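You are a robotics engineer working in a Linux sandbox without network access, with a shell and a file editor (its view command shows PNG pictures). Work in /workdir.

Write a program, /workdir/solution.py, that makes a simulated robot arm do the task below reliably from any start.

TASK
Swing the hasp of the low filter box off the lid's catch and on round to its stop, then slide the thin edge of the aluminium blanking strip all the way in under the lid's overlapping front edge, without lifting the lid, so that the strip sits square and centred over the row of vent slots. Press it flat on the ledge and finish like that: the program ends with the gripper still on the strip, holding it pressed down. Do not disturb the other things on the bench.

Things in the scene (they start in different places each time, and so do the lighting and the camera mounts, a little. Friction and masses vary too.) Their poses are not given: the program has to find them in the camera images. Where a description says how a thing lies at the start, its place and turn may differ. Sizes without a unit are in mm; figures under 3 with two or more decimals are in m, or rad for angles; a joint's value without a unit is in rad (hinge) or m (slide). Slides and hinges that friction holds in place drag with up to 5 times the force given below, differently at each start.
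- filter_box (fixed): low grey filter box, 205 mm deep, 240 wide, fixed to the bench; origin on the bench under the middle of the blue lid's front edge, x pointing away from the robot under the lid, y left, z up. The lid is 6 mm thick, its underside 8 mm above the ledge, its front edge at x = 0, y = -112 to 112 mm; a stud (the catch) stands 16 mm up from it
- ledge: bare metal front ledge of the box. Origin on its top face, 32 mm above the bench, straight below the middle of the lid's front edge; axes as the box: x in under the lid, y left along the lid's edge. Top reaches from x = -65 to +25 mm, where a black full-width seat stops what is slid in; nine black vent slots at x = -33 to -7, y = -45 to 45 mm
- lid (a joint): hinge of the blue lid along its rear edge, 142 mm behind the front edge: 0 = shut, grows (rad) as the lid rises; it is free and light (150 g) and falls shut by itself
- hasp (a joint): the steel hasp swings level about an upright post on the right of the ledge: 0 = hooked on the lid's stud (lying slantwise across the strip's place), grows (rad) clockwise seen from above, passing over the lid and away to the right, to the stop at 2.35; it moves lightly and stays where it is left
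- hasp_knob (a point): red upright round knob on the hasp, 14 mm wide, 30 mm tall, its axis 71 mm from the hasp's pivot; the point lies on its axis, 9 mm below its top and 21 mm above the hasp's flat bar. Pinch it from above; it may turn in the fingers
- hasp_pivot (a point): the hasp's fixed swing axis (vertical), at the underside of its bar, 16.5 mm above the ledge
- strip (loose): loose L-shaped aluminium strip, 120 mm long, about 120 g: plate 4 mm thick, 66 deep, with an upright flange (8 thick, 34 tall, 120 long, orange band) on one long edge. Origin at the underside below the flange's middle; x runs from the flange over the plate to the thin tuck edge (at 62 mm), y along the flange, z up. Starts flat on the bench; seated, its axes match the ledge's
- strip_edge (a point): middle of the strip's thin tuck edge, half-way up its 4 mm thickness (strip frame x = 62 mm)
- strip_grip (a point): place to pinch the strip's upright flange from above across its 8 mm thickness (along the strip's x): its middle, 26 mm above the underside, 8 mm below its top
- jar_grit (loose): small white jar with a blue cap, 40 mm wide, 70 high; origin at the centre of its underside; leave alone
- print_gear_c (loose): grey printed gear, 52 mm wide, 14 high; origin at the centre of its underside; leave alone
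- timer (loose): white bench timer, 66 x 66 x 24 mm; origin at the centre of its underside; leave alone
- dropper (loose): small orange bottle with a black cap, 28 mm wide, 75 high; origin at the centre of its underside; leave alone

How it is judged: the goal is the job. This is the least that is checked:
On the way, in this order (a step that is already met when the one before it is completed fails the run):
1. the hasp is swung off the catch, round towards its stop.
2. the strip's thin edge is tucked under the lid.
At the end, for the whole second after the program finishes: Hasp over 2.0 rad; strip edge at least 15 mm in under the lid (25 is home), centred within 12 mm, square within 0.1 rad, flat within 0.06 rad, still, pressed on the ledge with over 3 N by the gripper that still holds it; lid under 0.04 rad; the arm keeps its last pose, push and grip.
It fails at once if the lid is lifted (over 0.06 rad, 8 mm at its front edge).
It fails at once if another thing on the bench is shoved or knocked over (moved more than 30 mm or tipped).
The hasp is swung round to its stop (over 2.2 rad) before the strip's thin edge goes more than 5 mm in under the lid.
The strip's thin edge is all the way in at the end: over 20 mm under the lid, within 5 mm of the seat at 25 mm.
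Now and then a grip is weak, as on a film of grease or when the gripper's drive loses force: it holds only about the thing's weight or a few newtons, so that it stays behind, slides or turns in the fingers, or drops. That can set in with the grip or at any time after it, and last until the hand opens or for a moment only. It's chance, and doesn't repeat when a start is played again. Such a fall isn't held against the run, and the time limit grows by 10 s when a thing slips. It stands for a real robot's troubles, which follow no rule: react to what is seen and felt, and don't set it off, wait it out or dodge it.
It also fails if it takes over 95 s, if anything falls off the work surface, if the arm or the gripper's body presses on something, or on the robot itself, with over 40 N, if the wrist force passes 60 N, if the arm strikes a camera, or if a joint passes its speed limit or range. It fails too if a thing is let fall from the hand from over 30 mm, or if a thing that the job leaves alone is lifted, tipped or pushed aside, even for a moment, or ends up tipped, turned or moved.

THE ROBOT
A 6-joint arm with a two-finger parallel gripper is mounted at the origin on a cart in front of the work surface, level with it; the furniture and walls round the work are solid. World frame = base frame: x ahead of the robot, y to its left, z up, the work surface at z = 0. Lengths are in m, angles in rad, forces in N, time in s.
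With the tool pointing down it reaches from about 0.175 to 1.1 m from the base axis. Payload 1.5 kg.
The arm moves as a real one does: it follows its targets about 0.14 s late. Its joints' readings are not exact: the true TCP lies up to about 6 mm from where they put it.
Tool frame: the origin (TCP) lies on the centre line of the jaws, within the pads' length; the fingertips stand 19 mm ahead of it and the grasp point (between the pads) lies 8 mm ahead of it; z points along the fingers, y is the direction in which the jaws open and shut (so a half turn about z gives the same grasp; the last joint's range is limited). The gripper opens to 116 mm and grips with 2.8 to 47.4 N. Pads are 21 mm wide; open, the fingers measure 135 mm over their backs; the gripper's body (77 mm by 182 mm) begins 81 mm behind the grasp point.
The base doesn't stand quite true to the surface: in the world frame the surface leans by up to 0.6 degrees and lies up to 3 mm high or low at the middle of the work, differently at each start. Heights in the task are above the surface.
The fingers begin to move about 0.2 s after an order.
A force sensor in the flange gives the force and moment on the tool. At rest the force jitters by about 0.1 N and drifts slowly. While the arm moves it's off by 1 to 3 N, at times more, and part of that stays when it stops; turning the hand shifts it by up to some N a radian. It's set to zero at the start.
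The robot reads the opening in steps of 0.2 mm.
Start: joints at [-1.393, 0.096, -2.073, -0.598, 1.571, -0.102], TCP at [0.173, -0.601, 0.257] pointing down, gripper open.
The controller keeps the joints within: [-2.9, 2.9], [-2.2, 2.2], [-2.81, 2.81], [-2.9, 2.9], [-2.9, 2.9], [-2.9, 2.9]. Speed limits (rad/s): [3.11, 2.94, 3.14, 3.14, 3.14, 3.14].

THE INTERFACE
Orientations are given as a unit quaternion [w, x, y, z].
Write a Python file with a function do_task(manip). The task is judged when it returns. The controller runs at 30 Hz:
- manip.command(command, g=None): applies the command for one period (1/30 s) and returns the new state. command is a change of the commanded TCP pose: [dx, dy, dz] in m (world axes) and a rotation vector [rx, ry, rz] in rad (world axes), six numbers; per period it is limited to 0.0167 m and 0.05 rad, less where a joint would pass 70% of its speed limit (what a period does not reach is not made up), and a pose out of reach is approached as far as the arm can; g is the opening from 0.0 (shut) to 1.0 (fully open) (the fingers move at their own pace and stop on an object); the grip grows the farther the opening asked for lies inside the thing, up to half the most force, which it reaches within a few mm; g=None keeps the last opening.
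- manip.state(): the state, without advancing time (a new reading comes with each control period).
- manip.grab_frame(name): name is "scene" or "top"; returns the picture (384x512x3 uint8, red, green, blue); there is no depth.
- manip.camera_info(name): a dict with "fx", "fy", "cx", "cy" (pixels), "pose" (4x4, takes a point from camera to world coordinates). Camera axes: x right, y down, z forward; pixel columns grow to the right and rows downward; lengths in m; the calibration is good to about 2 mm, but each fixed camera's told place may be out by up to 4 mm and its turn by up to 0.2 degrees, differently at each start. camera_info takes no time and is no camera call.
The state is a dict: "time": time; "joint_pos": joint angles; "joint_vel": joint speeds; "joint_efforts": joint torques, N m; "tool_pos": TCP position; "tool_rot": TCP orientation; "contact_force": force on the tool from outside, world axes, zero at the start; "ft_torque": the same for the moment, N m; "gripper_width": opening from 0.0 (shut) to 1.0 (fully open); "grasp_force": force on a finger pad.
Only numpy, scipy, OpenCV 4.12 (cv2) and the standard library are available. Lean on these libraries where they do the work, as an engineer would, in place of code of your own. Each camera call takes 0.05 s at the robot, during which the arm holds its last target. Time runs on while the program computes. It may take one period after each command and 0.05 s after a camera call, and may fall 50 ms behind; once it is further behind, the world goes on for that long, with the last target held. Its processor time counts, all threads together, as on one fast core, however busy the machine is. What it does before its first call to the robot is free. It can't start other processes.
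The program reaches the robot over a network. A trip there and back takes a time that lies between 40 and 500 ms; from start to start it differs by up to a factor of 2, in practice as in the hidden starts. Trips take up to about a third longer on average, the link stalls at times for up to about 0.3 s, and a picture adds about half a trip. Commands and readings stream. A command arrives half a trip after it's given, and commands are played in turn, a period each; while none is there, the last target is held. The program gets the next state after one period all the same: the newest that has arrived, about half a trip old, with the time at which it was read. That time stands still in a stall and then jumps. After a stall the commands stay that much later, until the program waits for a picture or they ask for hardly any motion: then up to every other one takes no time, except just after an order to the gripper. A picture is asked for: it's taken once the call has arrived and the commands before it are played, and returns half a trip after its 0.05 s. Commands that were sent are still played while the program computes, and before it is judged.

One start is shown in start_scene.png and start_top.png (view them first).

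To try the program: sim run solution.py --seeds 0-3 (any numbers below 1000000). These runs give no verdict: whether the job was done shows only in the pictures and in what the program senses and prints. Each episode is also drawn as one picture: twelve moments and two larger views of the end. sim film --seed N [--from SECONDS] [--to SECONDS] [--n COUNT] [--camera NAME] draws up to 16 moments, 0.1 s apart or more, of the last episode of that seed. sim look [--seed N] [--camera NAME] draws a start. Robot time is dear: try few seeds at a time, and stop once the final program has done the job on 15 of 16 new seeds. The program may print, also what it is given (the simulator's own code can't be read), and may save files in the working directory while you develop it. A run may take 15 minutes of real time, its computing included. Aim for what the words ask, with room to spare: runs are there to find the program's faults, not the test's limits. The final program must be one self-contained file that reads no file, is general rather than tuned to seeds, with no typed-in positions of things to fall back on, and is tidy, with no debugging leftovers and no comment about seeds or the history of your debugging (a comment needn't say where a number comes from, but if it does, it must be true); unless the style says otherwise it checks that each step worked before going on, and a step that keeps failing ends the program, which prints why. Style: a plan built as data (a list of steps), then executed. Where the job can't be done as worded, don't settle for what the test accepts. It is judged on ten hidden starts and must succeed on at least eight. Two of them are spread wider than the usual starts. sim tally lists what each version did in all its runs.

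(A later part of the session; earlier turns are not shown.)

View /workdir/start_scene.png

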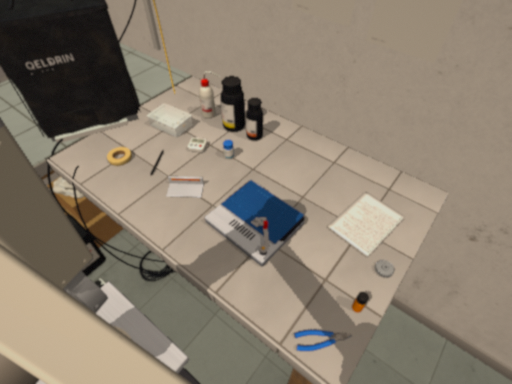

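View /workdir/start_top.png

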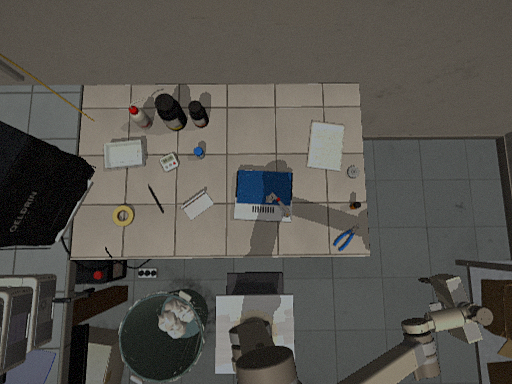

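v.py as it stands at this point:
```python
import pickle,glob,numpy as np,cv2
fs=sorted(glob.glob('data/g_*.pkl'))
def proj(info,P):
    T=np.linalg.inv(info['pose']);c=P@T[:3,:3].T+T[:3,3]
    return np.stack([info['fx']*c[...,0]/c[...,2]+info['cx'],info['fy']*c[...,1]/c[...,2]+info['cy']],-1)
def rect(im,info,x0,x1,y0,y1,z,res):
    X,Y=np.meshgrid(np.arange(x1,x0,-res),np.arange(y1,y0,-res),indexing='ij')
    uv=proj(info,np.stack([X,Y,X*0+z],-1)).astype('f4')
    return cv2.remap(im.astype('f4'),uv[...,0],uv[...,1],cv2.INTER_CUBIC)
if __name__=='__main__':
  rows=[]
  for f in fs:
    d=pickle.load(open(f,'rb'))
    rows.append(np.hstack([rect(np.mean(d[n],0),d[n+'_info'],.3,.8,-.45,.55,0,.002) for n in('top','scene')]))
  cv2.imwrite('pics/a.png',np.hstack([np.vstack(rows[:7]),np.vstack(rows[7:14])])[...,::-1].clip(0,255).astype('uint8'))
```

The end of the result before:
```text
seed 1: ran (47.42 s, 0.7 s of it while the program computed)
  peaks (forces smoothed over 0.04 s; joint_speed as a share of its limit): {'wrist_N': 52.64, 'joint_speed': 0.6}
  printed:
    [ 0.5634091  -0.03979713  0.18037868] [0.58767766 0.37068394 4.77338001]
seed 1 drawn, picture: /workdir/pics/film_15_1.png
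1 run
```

View /workdir/pics/film_15_1.png

```bash
cd /workdir; python3 -c "import matplotlib" ; cat > l.py <<'E'
import pickle,glob,sys,numpy as np,cv2
from v import proj
np.set_printoptions(precision=1,suppress=True,linewidth=200)
LOG,PICS=pickle.load(open(sorted(glob.glob('data/e_*'))[-1],'rb'))
for i,s in enumerate(LOG):
    if i%(4 if s['tag'] in('down','in','grip','pinch','stop') else 10)==0: print(i,s['tag'],'%.2f'%s['time'],s['cmd']*1e3,(s['tool_pos']-s['cmd'])*1e3,s['contact_force'],s['ft_torque']*100,'%.1f %.1f'%(s['gripper_width']*116,s['grasp_force']))
T=[]
for tag,p,yaw,st,cs in PICS[1:]:
    r=[]
    for n,info,im in cs:
        u,v=proj(info,p).astype(int);r.append(cv2.resize(im[v-40:v+40,u-40:u+40],None,fx=4,fy=4,interpolation=cv2.INTER_CUBIC))
    T.append(np.hstack(r))
while len(T)%3:T.append(T[0]*0)
cv2.imwrite('pics/a.png',np.vstack([np.hstack(T[i:i+3]) for i in range(0,len(T),3)])[...,::-1])
E
python3 l.py
```

View /workdir/pics/a.png

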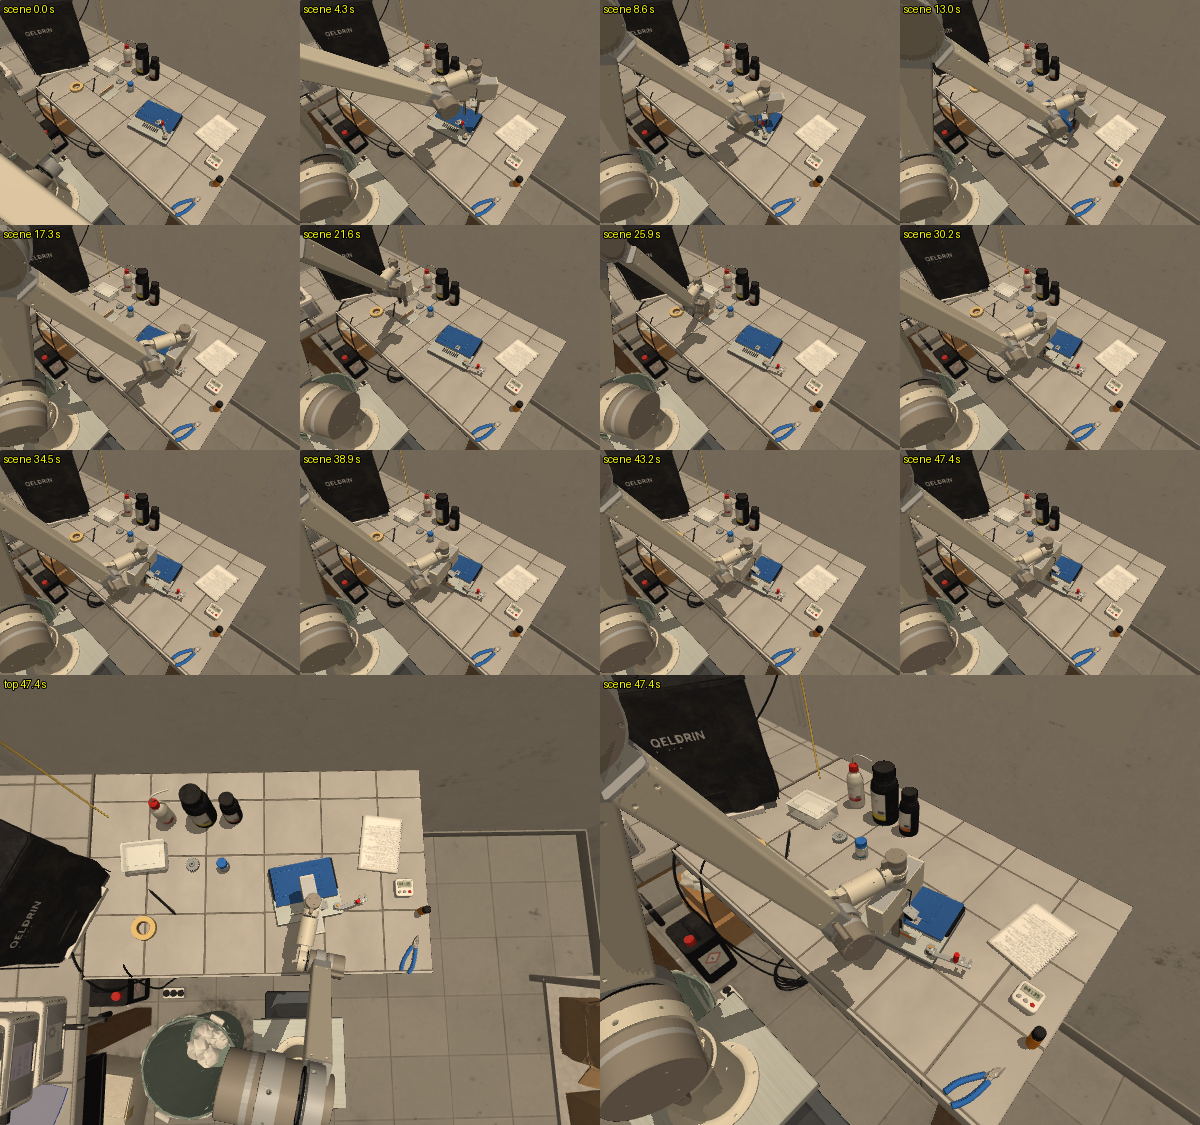

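```text
0 go 1.37 [ 172.5 -600.3  256.7] [-0.  0.  0.] [-0.2 -0.1  0.1] [-0.3 -0.8 -0.4] 115.9 0.0
10 go 1.70 [ 195.  -592.3  256.6] [-22.5  -7.9   0.1] [-0.   0.1  0. ] [0.  0.5 0.5] 115.9 0.0
20 go 2.02 [ 253.6 -566.9  255.8] [-66.1 -29.    2.1] [-0.5  0.1 -0.4] [ 0.9  1.9 -0.2] 88.9 0.0
30 go 2.36 [ 332.9 -519.9  253. ] [-90.  -55.5   6.9] [0.3 0.6 0.6] [0.2 1.7 1.6] 48.4 0.0
40 go 2.70 [ 416.2 -449.9  247.2] [-94.6 -81.1  10.1] [1.  0.5 1. ] [0.1 0.5 3. ] 46.3 0.0
50 go 3.03 [ 488.8 -361.9  238. ] [ -83.4 -102.6   14. ] [ 2.1  2.3 -0.2] [ 1.4 -1.6  5.2] 46.3 0.0
60 go 3.36 [ 541.4 -267.2  226.4] [ -62.3 -113.7   19.1] [-0.1  3.9 -0.3] [ 4.9 -3.5  6.1] 46.3 0.0
70 go 3.69 [ 572.  -180.7  214.3] [ -35.9 -105.6   22.7] [ 0.1  4.8 -0.8] [ 5.8 -2.4  7.9] 46.3 0.0
80 go 4.03 [ 585.5 -117.4  204.5] [-14.7 -79.4  20.1] [-1.3  6.5 -0.5] [ 7.1 -1.4  9.6] 46.3 0.0
90 go 4.37 [589.2 -90.5 200. ] [ -1.9 -36.   13.5] [0.1 6.4 1.7] [ 8.7 -2.7 10.2] 46.3 0.0
100 go 4.70 [589.2 -90.3 134.2] [ 0.1 -3.  67.8] [-1.   6.6 -0.3] [ 9.4 -0.9  9.9] 46.3 0.0
110 go 5.03 [589.2 -90.3 115. ] [ 1.7 -1.3 36.9] [-1.4  6.5  0.7] [ 6.8 -1.2 11.7] 46.3 0.0
120 go 5.37 [589.2 -90.3 115. ] [-0.5 -0.8  0.4] [-1.   7.1  0.5] [ 6.3 -1.7 10.4] 46.3 0.0
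130 hover 6.53 [589.2 -90.3 103.5] [-0.1 -0.1 12.1] [-1.1  6.6  0.2] [ 5.8 -1.5 10.8] 46.3 0.0
140 hover 6.85 [589.2 -90.3  85.2] [ 1.9 -0.6 25.5] [-1.1  7.4  0.2] [ 7.1 -0.  11.2] 46.3 0.0
150 hover 7.19 [589.2 -90.3  85. ] [-0.1 -0.1  2.2] [-1.6  7.1 -0.1] [ 7.6  0.  11.2] 46.3 0.0
160 pinch 8.35 [589.2 -90.3  85. ] [ 0.2 -0.2  0.8] [-1.2  6.8  0.4] [ 7.5 -0.2 11.6] 46.3 0.0
164 pinch 8.49 [589.2 -90.3  85. ] [ 0.2 -0.2  0.8] [-1.   7.   0.3] [ 5.7 -0.8 10.7] 46.3 0.0
168 pinch 8.62 [589.2 -90.3  85. ] [ 0.2 -0.2  0.8] [-0.9  6.5  0.4] [ 6.3 -0.4 10.7] 46.3 0.0
172 pinch 8.76 [589.2 -90.3  85. ] [ 0.2 -0.2  0.8] [-1.2  6.9  0.6] [ 7.5 -0.8  9.9] 46.3 0.0
176 pinch 8.89 [589.2 -90.3  85. ] [ 0.2 -0.2  0.8] [-1.   6.6  0.4] [ 6.5 -0.7 10.2] 35.4 0.0
180 pinch 9.03 [589.2 -90.3  85. ] [ 0.3 -0.2  0.9] [ 1.4  6.7 -1.4] [  3.4 -52.7  11.8] 18.5 1.1
184 pinch 9.16 [589.2 -90.3  85. ] [ 1.  -0.8  1.4] [ 16.3  -2.7 -17.6] [-181.8 -355.3   13.7] 14.0 9.7
188 pinch 9.29 [589.2 -90.3  85. ] [ 1.  -0.9  1.4] [ 17.   -2.7 -18.9] [-189.3 -376.1   13.5] 13.8 11.8
192 pinch 9.43 [589.2 -90.3  85. ] [ 1.  -0.9  1.4] [ 17.1  -2.9 -19.1] [-188.6 -376.1   12.4] 13.8 11.8
196 pinch 9.55 [589.2 -90.3  85. ] [ 1.  -0.9  1.4] [ 17.3  -3.  -19.1] [-188.  -375.8   13.4] 13.8 11.8
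200 pinch 9.68 [589.2 -90.3  85. ] [ 1.  -0.9  1.4] [ 17.1  -3.  -19.1] [-188.5 -374.3   13.7] 13.8 11.8
204 pinch 9.82 [589.2 -90.3  85. ] [ 1.  -0.9  1.4] [ 17.1  -3.1 -19. ] [-188.9 -375.5   12.9] 13.8 11.8
210 swing 10.86 [590.1 -91.   85. ] [ 0.1 -0.1  1.4] [ 17.4  -3.  -18.9] [-187.8 -375.5   13.3] 13.8 11.8
220 swing 11.19 [594.9 -95.5  85. ] [-4.6  4.5  1.3] [ 15.9  -1.  -13.3] [-153.4 -349.5   16.6] 13.8 11.5
230 swing 11.52 [ 602.3 -104.5   85. ] [-10.1  12.4   0.7] [0.3 7.3 4.5] [ 21.  -19.3  27.2] 13.7 10.8
240 swing 11.86 [ 609.6 -117.9   85. ] [-9.7 18.4  0.8] [ 3.2 10.8  3.8] [ 86.1 -82.9  23.3] 13.7 10.8
250 swing 12.19 [ 614.3 -135.4   85. ] [-6.  24.4  0.9] [ 9.2 14.2 -0.5] [ 153.  -199.3   15.8] 13.7 10.8
260 swing 12.53 [ 614.3 -155.    85. ] [ 0.8 28.4  1.2] [20.9 14.9 -9.9] [ 181.9 -422.9    3.7] 13.7 11.0
270 swing 12.85 [ 608.6 -174.3   85. ] [ 8.3 27.9  1.9] [21.4  8.2 -8.9] [  58.6 -405.7    2.2] 13.7 11.0
280 swing 13.19 [ 598.2 -190.8   85. ] [14.5 22.3  2.3] [19.6  1.1 -6.5] [ -60.4 -376.4    0. ] 13.7 10.8
290 swing 13.53 [ 585.1 -202.9   85. ] [19.6 16.4  1.6] [ 1.6  6.  16.3] [76.6  0.8 -1.1] 13.7 11.0
300 swing 13.86 [ 572.  -210.2   85. ] [20.4  9.9  1.9] [ 6.9  1.4 10.2] [  -9.1 -112.7   -9.8] 13.7 11.0
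310 swing 14.19 [ 561.4 -213.8   85. ] [17.6  4.5  1.9] [ 7.6 -2.8 10.8] [ -65.9 -118.6  -10.2] 13.7 10.9
320 swing 14.53 [ 555.5 -215.1   85. ] [12.4  1.1  2. ] [ 5.4 -3.8  9.4] [ -95.1 -108.2  -12.7] 13.7 10.9
330 swing 14.86 [ 554.7 -215.2   85. ] [ 6.3 -0.6  2. ] [ 5.3 -4.9  9.8] [-105.7 -101.8  -13.5] 13.7 10.9
340 swing 15.19 [ 554.7 -215.2   85. ] [ 4.7 -0.9  2. ] [ 4.6 -5.   9.9] [-99.8 -93.2 -12. ] 13.7 10.9
344 stop 15.32 [ 554.7 -215.2   85. ] [ 4.7 -0.9  2. ] [ 4.8 -5.  10.1] [-100.5  -92.6  -12.8] 13.7 10.9
348 stop 15.46 [ 553.7 -215.3   85. ] [ 5.6 -0.7  2. ] [ 4.7 -5.1 10.2] [-100.6  -93.9  -12.3] 13.7 10.9
352 stop 15.59 [ 552.7 -215.4   85. ] [ 6.6 -0.6  2. ] [ 4.7 -5.  10. ] [-100.3  -93.1  -13.3] 13.7 10.9
356 stop 15.72 [ 551.8 -215.6   85. ] [ 7.5 -0.5  1.9] [ 4.4 -5.5 10.6] [-108.3  -85.6   -9.9] 13.7 10.9
360 stop 15.85 [ 550.8 -215.7   85. ] [ 7.6 -0.5  2. ] [ 4.4 -4.8 10.4] [-102.4  -91.7  -12.2] 13.7 10.9
364 stop 15.98 [ 549.9 -215.7   85. ] [ 7.5 -0.6  2. ] [ 4.4 -4.9 10.1] [-99.2 -93.4 -14.4] 13.7 10.9
368 stop 16.12 [ 549.4 -215.8   85. ] [ 7.6 -0.6  2.2] [12.9 -4.5  2.3] [ -89.4 -275.5   -0.1] 13.7 11.1
372 stop 16.26 [ 549.4 -215.8   85. ] [ 7.5 -0.5  2.3] [18.7 -5.3 -2.6] [-107.7 -388.9    2.4] 13.8 11.8
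376 stop 16.39 [ 549.4 -215.8   85. ] [ 7.3 -0.4  2.5] [24.2 -5.9 -8.1] [-121.1 -501.     1.3] 13.8 12.8
380 stop 16.52 [ 549.4 -215.8   85. ] [ 7.3 -0.4  2.5] [25.4 -6.1 -9.5] [-121.3 -525.    -0. ] 13.8 13.1
384 stop 16.66 [ 549.4 -215.8   85. ] [ 7.3 -0.4  2.5] [25.6 -5.9 -9.3] [-122.9 -525.1    0.9] 13.8 13.1
390 rel 17.70 [ 549.4 -215.8   85. ] [ 7.3 -0.4  2.5] [25.6 -6.  -9.2] [-123.2 -527.9   -0.5] 13.8 13.1
400 rel 18.03 [ 549.4 -215.8   85. ] [4.8 0.2 0.9] [-0.1 -0.3  0.3] [-3.1 -1.   1.2] 21.0 0.0
410 rel 18.37 [ 549.4 -215.8   88.8] [-0.3  0.4 -4.1] [-0.2 -0.5  0.3] [ 0.5 -0.9  0.3] 40.5 0.0
420 rel 18.70 [ 549.4 -215.8  144. ] [ -1.4   0.3 -57.2] [-0.2 -0.4 -0.7] [ 0.6 -1.3 -0.1] 40.5 0.0
430 tostrip 19.03 [ 551.1 -189.9  144.8] [ -5.7 -24.2  -9.2] [-1.2 -0.3  0.8] [ 1.2  0.5 -1. ] 40.5 0.0
440 tostrip 19.36 [ 556.1 -112.3  144.1] [ -4.1 -88.9   2.5] [-0.1 -1.2 -0.3] [-4.6 -1.8  0.1] 40.5 0.0
450 tostrip 19.70 [563.3  -2.2 143.2] [  -7.8 -122.7    1.5] [-0.6 -1.4  0.7] [-1.1 -1.1  0.4] 40.5 0.0
460 tostrip 20.02 [571.3 120.7 142.1] [  -9.2 -142.2    2. ] [ 0.7  0.8 -0.5] [ 0.9 -3.   1.9] 40.5 0.0
470 tostrip 20.36 [578.9 236.7 141.1] [ -12.5 -136.8    2.2] [1.1 2.2 0.4] [ 2.3 -1.4  4.9] 40.5 0.0
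480 tostrip 20.70 [584.8 326.1 140.4] [  -9.8 -105.9    2.7] [2.8 3.5 0.8] [ 3.7 -2.9  5.4] 40.5 0.0
490 tostrip 21.02 [587.6 369.3 140. ] [ -6.6 -57.2   2.4] [1.7 4.7 0. ] [ 7.  -3.4  6.8] 40.5 0.0
500 tostrip 21.36 [587.7 370.7 123.4] [-0.8 -6.4 17.9] [ 1.3  4.9 -0.3] [ 9.2 -3.5  8.1] 40.5 0.0
510 tostrip 21.70 [587.7 370.7  77.1] [ 1.  -0.8 53. ] [1.2 4.7 1.1] [ 4.9 -2.7  8.8] 40.5 0.0
520 tostrip 22.03 [587.7 370.7  38.6] [ 1.7 -0.4 47.3] [ 1.4  5.1 -0.3] [ 3.6 -3.1  8. ] 40.5 0.0
530 tostrip 22.37 [587.7 370.7  34. ] [-0.6 -0.6  8.9] [0.9 5.  0. ] [ 3.5 -3.2  9. ] 40.5 0.0
540 tostrip 22.70 [587.7 370.7  34. ] [-0.7 -0.7  0.6] [1.1 4.8 0.4] [ 5.3 -3.6  8.6] 40.5 0.0
544 grip 23.67 [587.7 370.7  34. ] [-0.8 -0.7  0.1] [1.2 4.9 0.4] [ 3.1 -3.3  7.8] 40.5 0.0
548 grip 23.80 [587.7 370.7  34. ] [-0.9 -0.7 -0.1] [1.3 5.1 0.4] [ 4.6 -2.9 10. ] 40.5 0.0
552 grip 23.93 [587.7 370.7  34. ] [-0.9 -0.7 -0.1] [1.3 5.  0.2] [ 3.8 -2.3  7.9] 40.5 0.0
556 grip 24.06 [587.7 370.7  34. ] [-0.7 -0.6  0. ] [1.3 5.  0. ] [ 5.3 -2.1  7.8] 40.2 0.0
560 grip 24.20 [587.7 370.7  34. ] [-0.  -0.2  0.6] [1.2 5.  0.6] [ 4.9 -2.5  7.2] 25.3 0.0
564 grip 24.33 [587.7 370.7  34. ] [ 0.  -0.2  0.6] [1.4 4.7 0.4] [ 0.4 -4.3  7.8] 8.0 0.1
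568 grip 24.47 [587.7 370.7  34. ] [ 0.  -0.2  0.6] [1.  4.9 0.4] [ 4.2 -1.1  8.1] 7.9 23.7
572 grip 24.60 [587.7 370.7  34. ] [ 0.  -0.2  0.6] [1.1 4.9 0.1] [ 4.2 -1.2  7. ] 7.9 23.7
576 grip 24.73 [587.7 370.7  34. ] [ 0.  -0.2  0.6] [1.3 5.  0.2] [ 5.4 -1.2  8.5] 7.9 23.7
580 grip 24.86 [587.7 370.7  34. ] [ 0.  -0.2  0.6] [1.2 4.7 0.4] [ 4.2 -1.3  7.6] 7.9 23.7
584 grip 25.00 [587.7 370.7  34. ] [ 0.  -0.2  0.6] [1.2 4.7 0.3] [ 4.5 -1.5  8.1] 7.9 23.7
590 lift 26.02 [587.7 370.7  38. ] [ 0.  -0.2 -3.4] [ 1.   5.  -0.1] [ 4.  -1.9  8.4] 7.9 23.7
600 lift 26.36 [587.7 370.7  79.8] [  0.   -0.2 -45. ] [ 1.   5.  -2.5] [6.9 1.1 7.9] 7.9 23.7
610 lift 26.69 [587.7 370.7  94. ] [  1.4   0.5 -19.3] [ 0.4  4.7 -0.8] [ 6.  -2.1  8.7] 7.9 23.7
620 lift 27.02 [587.7 370.7  94. ] [ 0.4 -0.   1.2] [ 1.2  5.  -1.8] [6.1 1.3 7.9] 7.9 23.7
630 carry 28.19 [584.6 357.6  94. ] [ 3.2 12.9  1. ] [ 1.5  5.1 -1.6] [ 6.6 -0.6  7.5] 7.9 23.7
640 carry 28.52 [568.3 289.1  94. ] [16.9 74.  -0. ] [ 1.7  5.6 -0.9] [11.7 -2.6  7.9] 7.9 23.7
650 carry 28.86 [543.8 186.3  94. ] [ 27.  115.6  -0.1] [ 1.4  6.5 -0.3] [11.2 -3.1 10.7] 7.9 23.7
660 carry 29.19 [517.7  76.6  94. ] [ 30.  125.6   0. ] [-1.6  7.6 -1.4] [ 8.6 -0.1  8.9] 7.9 23.7
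670 carry 29.52 [496.5 -12.5  94. ] [ 25.3 104.5   0.1] [-2.3  7.3 -2.5] [ 4.4  2.1 10.7] 7.9 23.7
680 carry 29.86 [486.8 -53.4  94. ] [13.1 53.8  0.1] [-2.7  7.3 -0.3] [4.1 2.4 9.2] 7.9 23.7
690 carry 30.18 [486.7 -53.8  94. ] [1.2 4.7 0.1] [-4.8  6.7 -1.7] [-1.3  4.1  8.5] 7.9 23.7
700 carry 31.37 [486.7 -53.8  93.7] [ 0.1 -0.5  1.1] [-4.1  7.4 -1.4] [5.4 4.4 8.9] 7.9 23.7
710 carry 31.70 [486.7 -53.8  79. ] [ 0.3 -0.5 15.9] [-4.6  6.8 -1.3] [5.1 6.7 7.9] 7.9 23.7
720 carry 32.02 [486.7 -53.8  78. ] [ 0.4 -0.5  5.1] [-4.4  6.4 -1.7] [7.  3.5 8.1] 7.9 23.7
730 carry 32.37 [486.7 -53.8  78. ] [-0.2 -0.4  0.6] [-4.3  6.5 -1.3] [6.  4.7 9.3] 7.9 23.7
732 down 32.43 [486.7 -53.8  77.7] [-0.1 -0.4  0.9] [-4.5  6.6 -1. ] [6.  3.3 9. ] 7.9 23.7
736 down 32.57 [486.7 -53.8  77.2] [-0.1 -0.4  1.4] [-4.3  6.5 -0.9] [5.  4.6 8.1] 7.9 23.7
740 down 32.69 [486.7 -53.8  76.7] [-0.1 -0.4  2. ] [-4.6  6.2 -1. ] [5.9 4.9 8.9] 7.9 23.7
744 down 32.83 [486.7 -53.8  76.1] [ 0.2 -0.5  2.7] [-4.5  6.6 -1. ] [4.5 4.1 7.8] 7.9 23.7
748 down 32.97 [486.7 -53.8  75.6] [ 0.1 -0.5  2.6] [-4.6  6.5 -0.6] [7.2 3.8 9.7] 7.9 23.7
752 down 33.10 [486.7 -53.8  75.1] [ 0.  -0.4  2.3] [-4.6  6.6 -1. ] [6.4 4.1 8.5] 7.9 23.7
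756 down 33.23 [486.7 -53.8  74.5] [ 0.  -0.4  2.3] [-4.5  6.4 -1. ] [4.7 5.2 8.1] 7.9 23.7
760 down 33.37 [486.7 -53.8  74. ] [ 0.  -0.4  2.3] [-4.5  6.4 -0.9] [6.  5.6 7.9] 7.9 23.7
764 down 33.50 [486.7 -53.8  73.5] [ 0.1 -0.4  2.3] [-4.4  6.5 -0.8] [5.5 3.7 8.4] 7.9 23.7
768 down 33.63 [486.7 -53.8  72.9] [ 0.1 -0.4  2.3] [-4.4  6.1 -0.8] [6.2 3.1 8.3] 7.9 23.7
772 down 33.76 [486.7 -53.8  72.4] [ 0.1 -0.5  2.4] [-4.5  6.5 -1.3] [4.9 2.4 8.5] 7.9 23.7
776 down 33.90 [486.7 -53.8  71.9] [ 0.1 -0.5  2.4] [-4.4  6.5 -0.9] [6.4 3.1 8.8] 7.9 23.7
780 down 34.03 [486.7 -53.8  71.3] [ 0.1 -0.5  2.4] [-4.1  6.5 -1.4] [6.9 4.1 8.7] 7.9 23.7
784 down 34.17 [486.7 -53.8  70.8] [ 0.2 -0.5  2.4] [-4.2  6.4 -1.2] [5.7 3.8 8.9] 7.9 23.7
788 down 34.30 [486.7 -53.8  70.3] [ 0.2 -0.5  2.4] [-4.6  6.3 -0.9] [4.6 3.1 8.4] 7.9 23.7
792 down 34.43 [486.7 -53.8  69.7] [ 0.2 -0.5  2.4] [-4.3  6.3 -0.9] [5.9 4.  7.4] 7.9 23.7
796 down 34.57 [486.7 -53.8  69.2] [ 0.2 -0.5  2.4] [-4.6  6.5 -0.7] [5.7 3.8 9.9] 7.9 23.7
800 down 34.70 [486.7 -53.8  68.7] [ 0.2 -0.5  2.4] [-4.4  6.4 -0.7] [4.7 2.7 8.9] 7.9 23.7
804 down 34.83 [486.7 -53.8  68.1] [ 0.3 -0.5  2.4] [-4.4  6.2 -0.9] [5.2 4.1 8.3] 7.9 23.7
808 down 34.97 [486.7 -53.8  67.6] [ 0.3 -0.5  2.4] [-4.3  6.3 -0.7] [6.5 3.9 8.7] 7.9 23.7
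812 down 35.10 [486.7 -53.8  67.1] [ 0.3 -0.5  2.5] [-4.4  6.5 -0.6] [7.4 4.3 8.5] 7.9 23.7
816 down 35.23 [486.7 -53.8  66.5] [ 0.3 -0.5  2.5] [-4.4  6.7 -0.9] [6.2 3.1 8. ] 7.9 23.7
820 down 35.37 [486.7 -53.8  66. ] [ 0.3 -0.5  2.5] [-4.4  6.6 -0.7] [5.1 5.2 8.5] 7.9 23.7
824 down 35.50 [486.7 -53.8  65.5] [ 0.3 -0.5  2.5] [-4.4  6.1 -0.8] [4.8 3.6 9.5] 7.9 23.7
828 down 35.63 [486.7 -53.8  64.9] [ 0.3 -0.5  2.5] [-4.3  6.3 -1. ] [6.3 4.1 8.3] 7.9 23.7
832 down 35.77 [486.7 -53.8  64.4] [ 0.3 -0.5  2.5] [-4.3  6.5 -0.7] [6.7 3.8 9.3] 7.9 23.7
836 down 35.90 [486.7 -53.8  64. ] [ 0.3 -0.5  2.4] [-5.2  7.2  3.2] [0.4 9.9 5.6] 7.9 23.7
840 down 36.03 [486.7 -53.8  64. ] [ 0.6 -0.6  2.3] [-6.2  6.9  8.2] [-3.4 25.6  7.1] 7.9 23.7
844 down 36.17 [486.7 -53.8  64. ] [ 1.1 -0.7  2.3] [-7.4  7.2 12. ] [ 5.4 41.8 10.2] 7.9 23.7
848 down 36.30 [486.7 -53.8  64. ] [ 1.3 -0.8  2.3] [-8.   7.4 13.9] [11.  50.7 10.1] 7.9 23.7
852 down 36.43 [486.7 -53.8  64. ] [ 1.3 -0.8  2.3] [-8.3  7.3 14.4] [11.8 60.2 10.3] 7.9 23.7
856 down 36.57 [486.7 -53.8  64. ] [ 1.3 -0.8  2.3] [-8.1  7.3 14.6] [11.8 60.7 10.8] 7.9 23.7
860 down 36.70 [486.7 -53.8  64. ] [ 1.3 -0.8  2.3] [-8.5  7.5 14.5] [12.3 61.1 10.8] 7.9 23.7
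864 down 36.83 [486.7 -53.8  64. ] [ 1.3 -0.8  2.3] [-8.4  7.3 14.6] [11.2 62.4 10.6] 7.9 23.7
868 in 37.80 [488.2 -53.5  64. ] [-0.2 -1.   2.3] [-8.1  7.5 14.6] [12.3 60.5  9.9] 7.9 23.7
872 in 37.93 [490.1 -53.2  64. ] [-2.1 -1.4  2.3] [-8.1  7.4 14.5] [12.1 61.5 11.2] 7.9 23.7
876 in 38.07 [492.1 -52.8  64. ] [-4.1 -1.7  2.2] [-8.   7.2 14.9] [10.4 55.9  9.8] 7.9 23.7
880 in 38.20 [494.1 -52.4  64. ] [-5.7 -2.2  2.1] [-10.8   7.4  27.7] [ 23.  107.6  11.5] 7.9 23.8
884 in 38.33 [496.  -52.1  64. ] [-6.6 -2.8  2.2] [-10.1   7.5  25.1] [31.6 93.  14.1] 7.9 23.7
888 in 38.47 [498.  -51.7  64. ] [-6.4 -3.6  2.2] [-9.9  8.  23.3] [32.4 89.6 13.6] 7.9 23.7
892 in 38.60 [500.  -51.4  64. ] [-6.4 -4.5  2.2] [-9.4  8.  21.2] [31.3 87.9 12.5] 7.9 23.7
896 in 38.73 [501.9 -51.   64. ] [-6.4 -5.1  2.2] [-9.7  6.4 22.6] [  1.1 105.1  12.5] 7.9 23.7
900 in 38.86 [503.9 -50.7  64. ] [-6.5 -5.3  2.3] [-9.7  5.8 21. ] [ -7.9 102.1  11.3] 7.9 23.7
904 in 39.00 [505.9 -50.3  64. ] [-6.3 -5.3  2.3] [-9.6  6.  21.6] [-10.9 107.8  11.2] 7.9 23.7
908 in 39.13 [507.8 -49.9  64. ] [-6.3 -5.3  2.3] [-9.8  5.8 21.6] [-12.1 111.9  10.8] 7.9 23.7
912 in 39.27 [509.8 -49.6  64. ] [-6.3 -5.4  2.3] [-9.9  5.8 22. ] [-13.5 118.8  10.4] 7.9 23.7
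916 in 39.39 [511.8 -49.2  64. ] [-6.4 -5.4  2.4] [-10.    5.8  22.1] [-15.4 121.5  10.8] 7.9 23.7
920 in 39.53 [513.7 -48.9  64. ] [-6.3 -5.4  2.4] [-9.7  5.6 22.4] [-16.  126.   10.1] 7.9 23.7
924 in 39.67 [515.7 -48.5  64. ] [-6.2 -5.4  2.4] [-9.4  6.  21.7] [-15.2 118.6  10.1] 7.9 23.7
928 in 39.79 [516.6 -48.3  64. ] [-5.3 -5.2  2.4] [-9.1  6.  21.5] [-16.6 118.8  10.1] 7.9 23.7
932 in 39.93 [517.1 -48.2  64. ] [-3.7 -5.   2.4] [-9.5  5.4 21.6] [-17.1 117.9  11.5] 7.9 23.7
936 in 40.07 [517.6 -48.1  64. ] [-2.4 -4.8  2.3] [-9.1  5.5 21.1] [-15.2 116.6  10.6] 7.9 23.7
940 in 40.20 [518.2 -48.   64. ] [-2.  -4.7  2.4] [-9.3  5.8 21.3] [-14.7 116.9  11.4] 7.9 23.7
944 in 40.33 [518.7 -48.   64. ] [-2.1 -4.7  2.3] [-9.4  5.8 21.2] [-15.5 116.9  10. ] 7.9 23.7
948 in 40.47 [519.2 -47.9  64. ] [-2.  -4.7  2.3] [-9.5  5.8 21.3] [-16.  117.6  10.6] 7.9 23.7
952 in 40.60 [519.7 -47.8  64. ] [-2.  -4.7  2.3] [-9.2  5.8 21.4] [-15.9 117.6  11.2] 7.9 23.7
956 in 40.73 [520.3 -47.7  64. ] [-2.  -4.7  2.3] [-9.3  5.4 21.3] [-15.5 116.9  10. ] 7.9 23.7
960 in 40.87 [520.8 -47.6  64. ] [-2.  -4.7  2.3] [-9.2  5.6 21.3] [-15.2 116.2  10.3] 7.9 23.7
964 in 41.00 [521.3 -47.5  64. ] [-2.  -4.7  2.3] [-9.   5.8 21.4] [-15.8 117.2  11.3] 7.9 23.7
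968 in 41.13 [521.8 -47.4  64. ] [-2.  -4.7  2.4] [-9.1  5.8 21.4] [-16.3 116.   11.4] 7.9 23.7
972 in 41.27 [522.4 -47.3  64. ] [-2.  -4.7  2.3] [-9.2  5.8 21.4] [-17.  116.4  12.2] 7.9 23.7
976 in 41.40 [522.9 -47.2  64. ] [-2.  -4.7  2.3] [-9.5  5.7 21.4] [-15.7 116.7   9.9] 7.9 23.7
980 in 41.53 [523.4 -47.1  64. ] [-2.  -4.7  2.3] [-9.5  5.8 21.4] [-15.2 116.7   9.9] 7.9 23.7
984 in 41.67 [523.9 -47.   64. ] [-2.  -4.7  2.3] [-9.5  6.  21.2] [-16.5 116.5  10.8] 7.9 23.7
988 in 41.80 [524.5 -46.9  64. ] [-2.  -4.7  2.3] [-9.5  5.7 21.6] [-15.8 116.5  10.8] 7.9 23.7
992 in 41.93 [525.  -46.8  64. ] [-2.  -4.7  2.3] [-9.4  5.8 21.5] [-17.6 116.1   9.9] 7.9 23.7
996 in 42.07 [525.5 -46.7  64. ] [-2.  -4.7  2.3] [-9.3  5.8 21.1] [-15.2 115.9   9.5] 7.9 23.7
1000 in 42.20 [526.  -46.6  64. ] [-2.  -4.7  2.3] [-9.3  5.7 21.2] [-14.6 116.1  11.2] 7.9 23.7
1004 in 42.33 [526.6 -46.5  64. ] [-2.1 -4.8  2.3] [-9.1  5.8 21.3] [-15.2 117.1  11.9] 7.9 23.7
1008 in 42.47 [527.1 -46.4  64. ] [-2.1 -4.8  2.3] [-9.3  5.7 21. ] [-15.5 115.7  11.1] 7.9 23.7
1012 in 42.60 [527.6 -46.3  64. ] [-2.1 -4.8  2.3] [-9.4  5.8 20.9] [-15.2 116.5  10. ] 7.9 23.7
1016 in 42.73 [528.1 -46.2  64. ] [-2.1 -4.8  2.3] [-9.3  5.8 21.3] [-15.9 116.8  11.2] 7.9 23.7
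1020 in 42.87 [528.6 -46.1  64. ] [-2.1 -4.8  2.3] [-9.5  5.4 20.5] [-16.8 115.7  11.6] 7.9 23.7
1024 in 42.99 [529.2 -46.   64. ] [-2.1 -4.8  2.3] [-9.6  5.5 20.8] [-14.7 115.2  10.4] 7.9 23.7
1028 in 43.13 [529.7 -45.9  64. ] [-2.  -4.8  2.3] [-9.5  5.5 20.9] [-15.  115.8  10.9] 7.9 23.7
1032 in 43.27 [530.2 -45.8  64. ] [-2.  -4.8  2.3] [-9.4  5.8 20.9] [-16.6 115.7  11.8] 7.9 23.7
1036 in 43.40 [530.7 -45.8  64. ] [-2.  -4.8  2.3] [-9.7  5.6 20.8] [-17.6 115.5  11.7] 7.9 23.7
1040 in 43.53 [531.3 -45.7  64. ] [-2.1 -4.8  2.3] [-9.6  5.8 20.8] [-17.  114.7   9.7] 7.9 23.7
1044 in 43.67 [531.8 -45.6  64. ] [-2.1 -4.8  2.3] [-9.2  5.7 20.7] [-15.8 114.6  10.4] 7.9 23.7
1048 in 43.80 [532.3 -45.5  64. ] [-2.1 -4.8  2.3] [-9.3  5.4 20.6] [-16.3 113.8   9.8] 7.9 23.7
1052 in 43.93 [532.8 -45.4  64. ] [-2.1 -4.8  2.3] [-10.    5.5  21.6] [-14.8 134.8  11.9] 7.9 23.7
1056 in 44.07 [533.4 -45.3  64. ] [-2.4 -4.9  2.3] [-14.4   4.4  27.3] [-38.4 228.9  20. ] 7.9 23.7
1060 in 44.20 [533.5 -45.3  64. ] [-2.4 -4.9  2.3] [-19.8   4.6  34.9] [-33.9 352.2  23.9] 7.9 23.8
1064 in 44.33 [533.5 -45.3  64. ] [-2.3 -4.9  2.2] [-24.8   4.9  40.6] [-31.5 451.6  23.7] 7.9 23.8
1068 in 44.46 [533.5 -45.3  64. ] [-2.3 -4.9  2.2] [-28.9   4.8  45.3] [-29.  536.3  24.2] 7.9 23.8
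1072 in 44.60 [533.5 -45.3  64. ] [-2.3 -4.9  2.2] [-29.3   5.   46.1] [-31.5 548.6  23.2] 7.9 23.8
1076 in 44.73 [533.5 -45.3  64. ] [-2.3 -4.9  2.2] [-29.4   4.7  46.4] [-30.5 550.6  23.7] 7.9 23.8
1080 in 44.87 [533.5 -45.3  64. ] [-2.3 -4.9  2.2] [-29.5   4.8  46.4] [-30.7 550.5  24. ] 7.9 23.8
1084 in 45.00 [533.5 -45.3  64. ] [-2.3 -4.9  2.2] [-29.4   4.8  46.4] [-30.2 550.2  24.4] 7.9 23.8
Traceback (most recent call last):
  File "<string>", line 1, in <module>
    import matplotlib
ModuleNotFoundError: No module named 'matplotlib'
```

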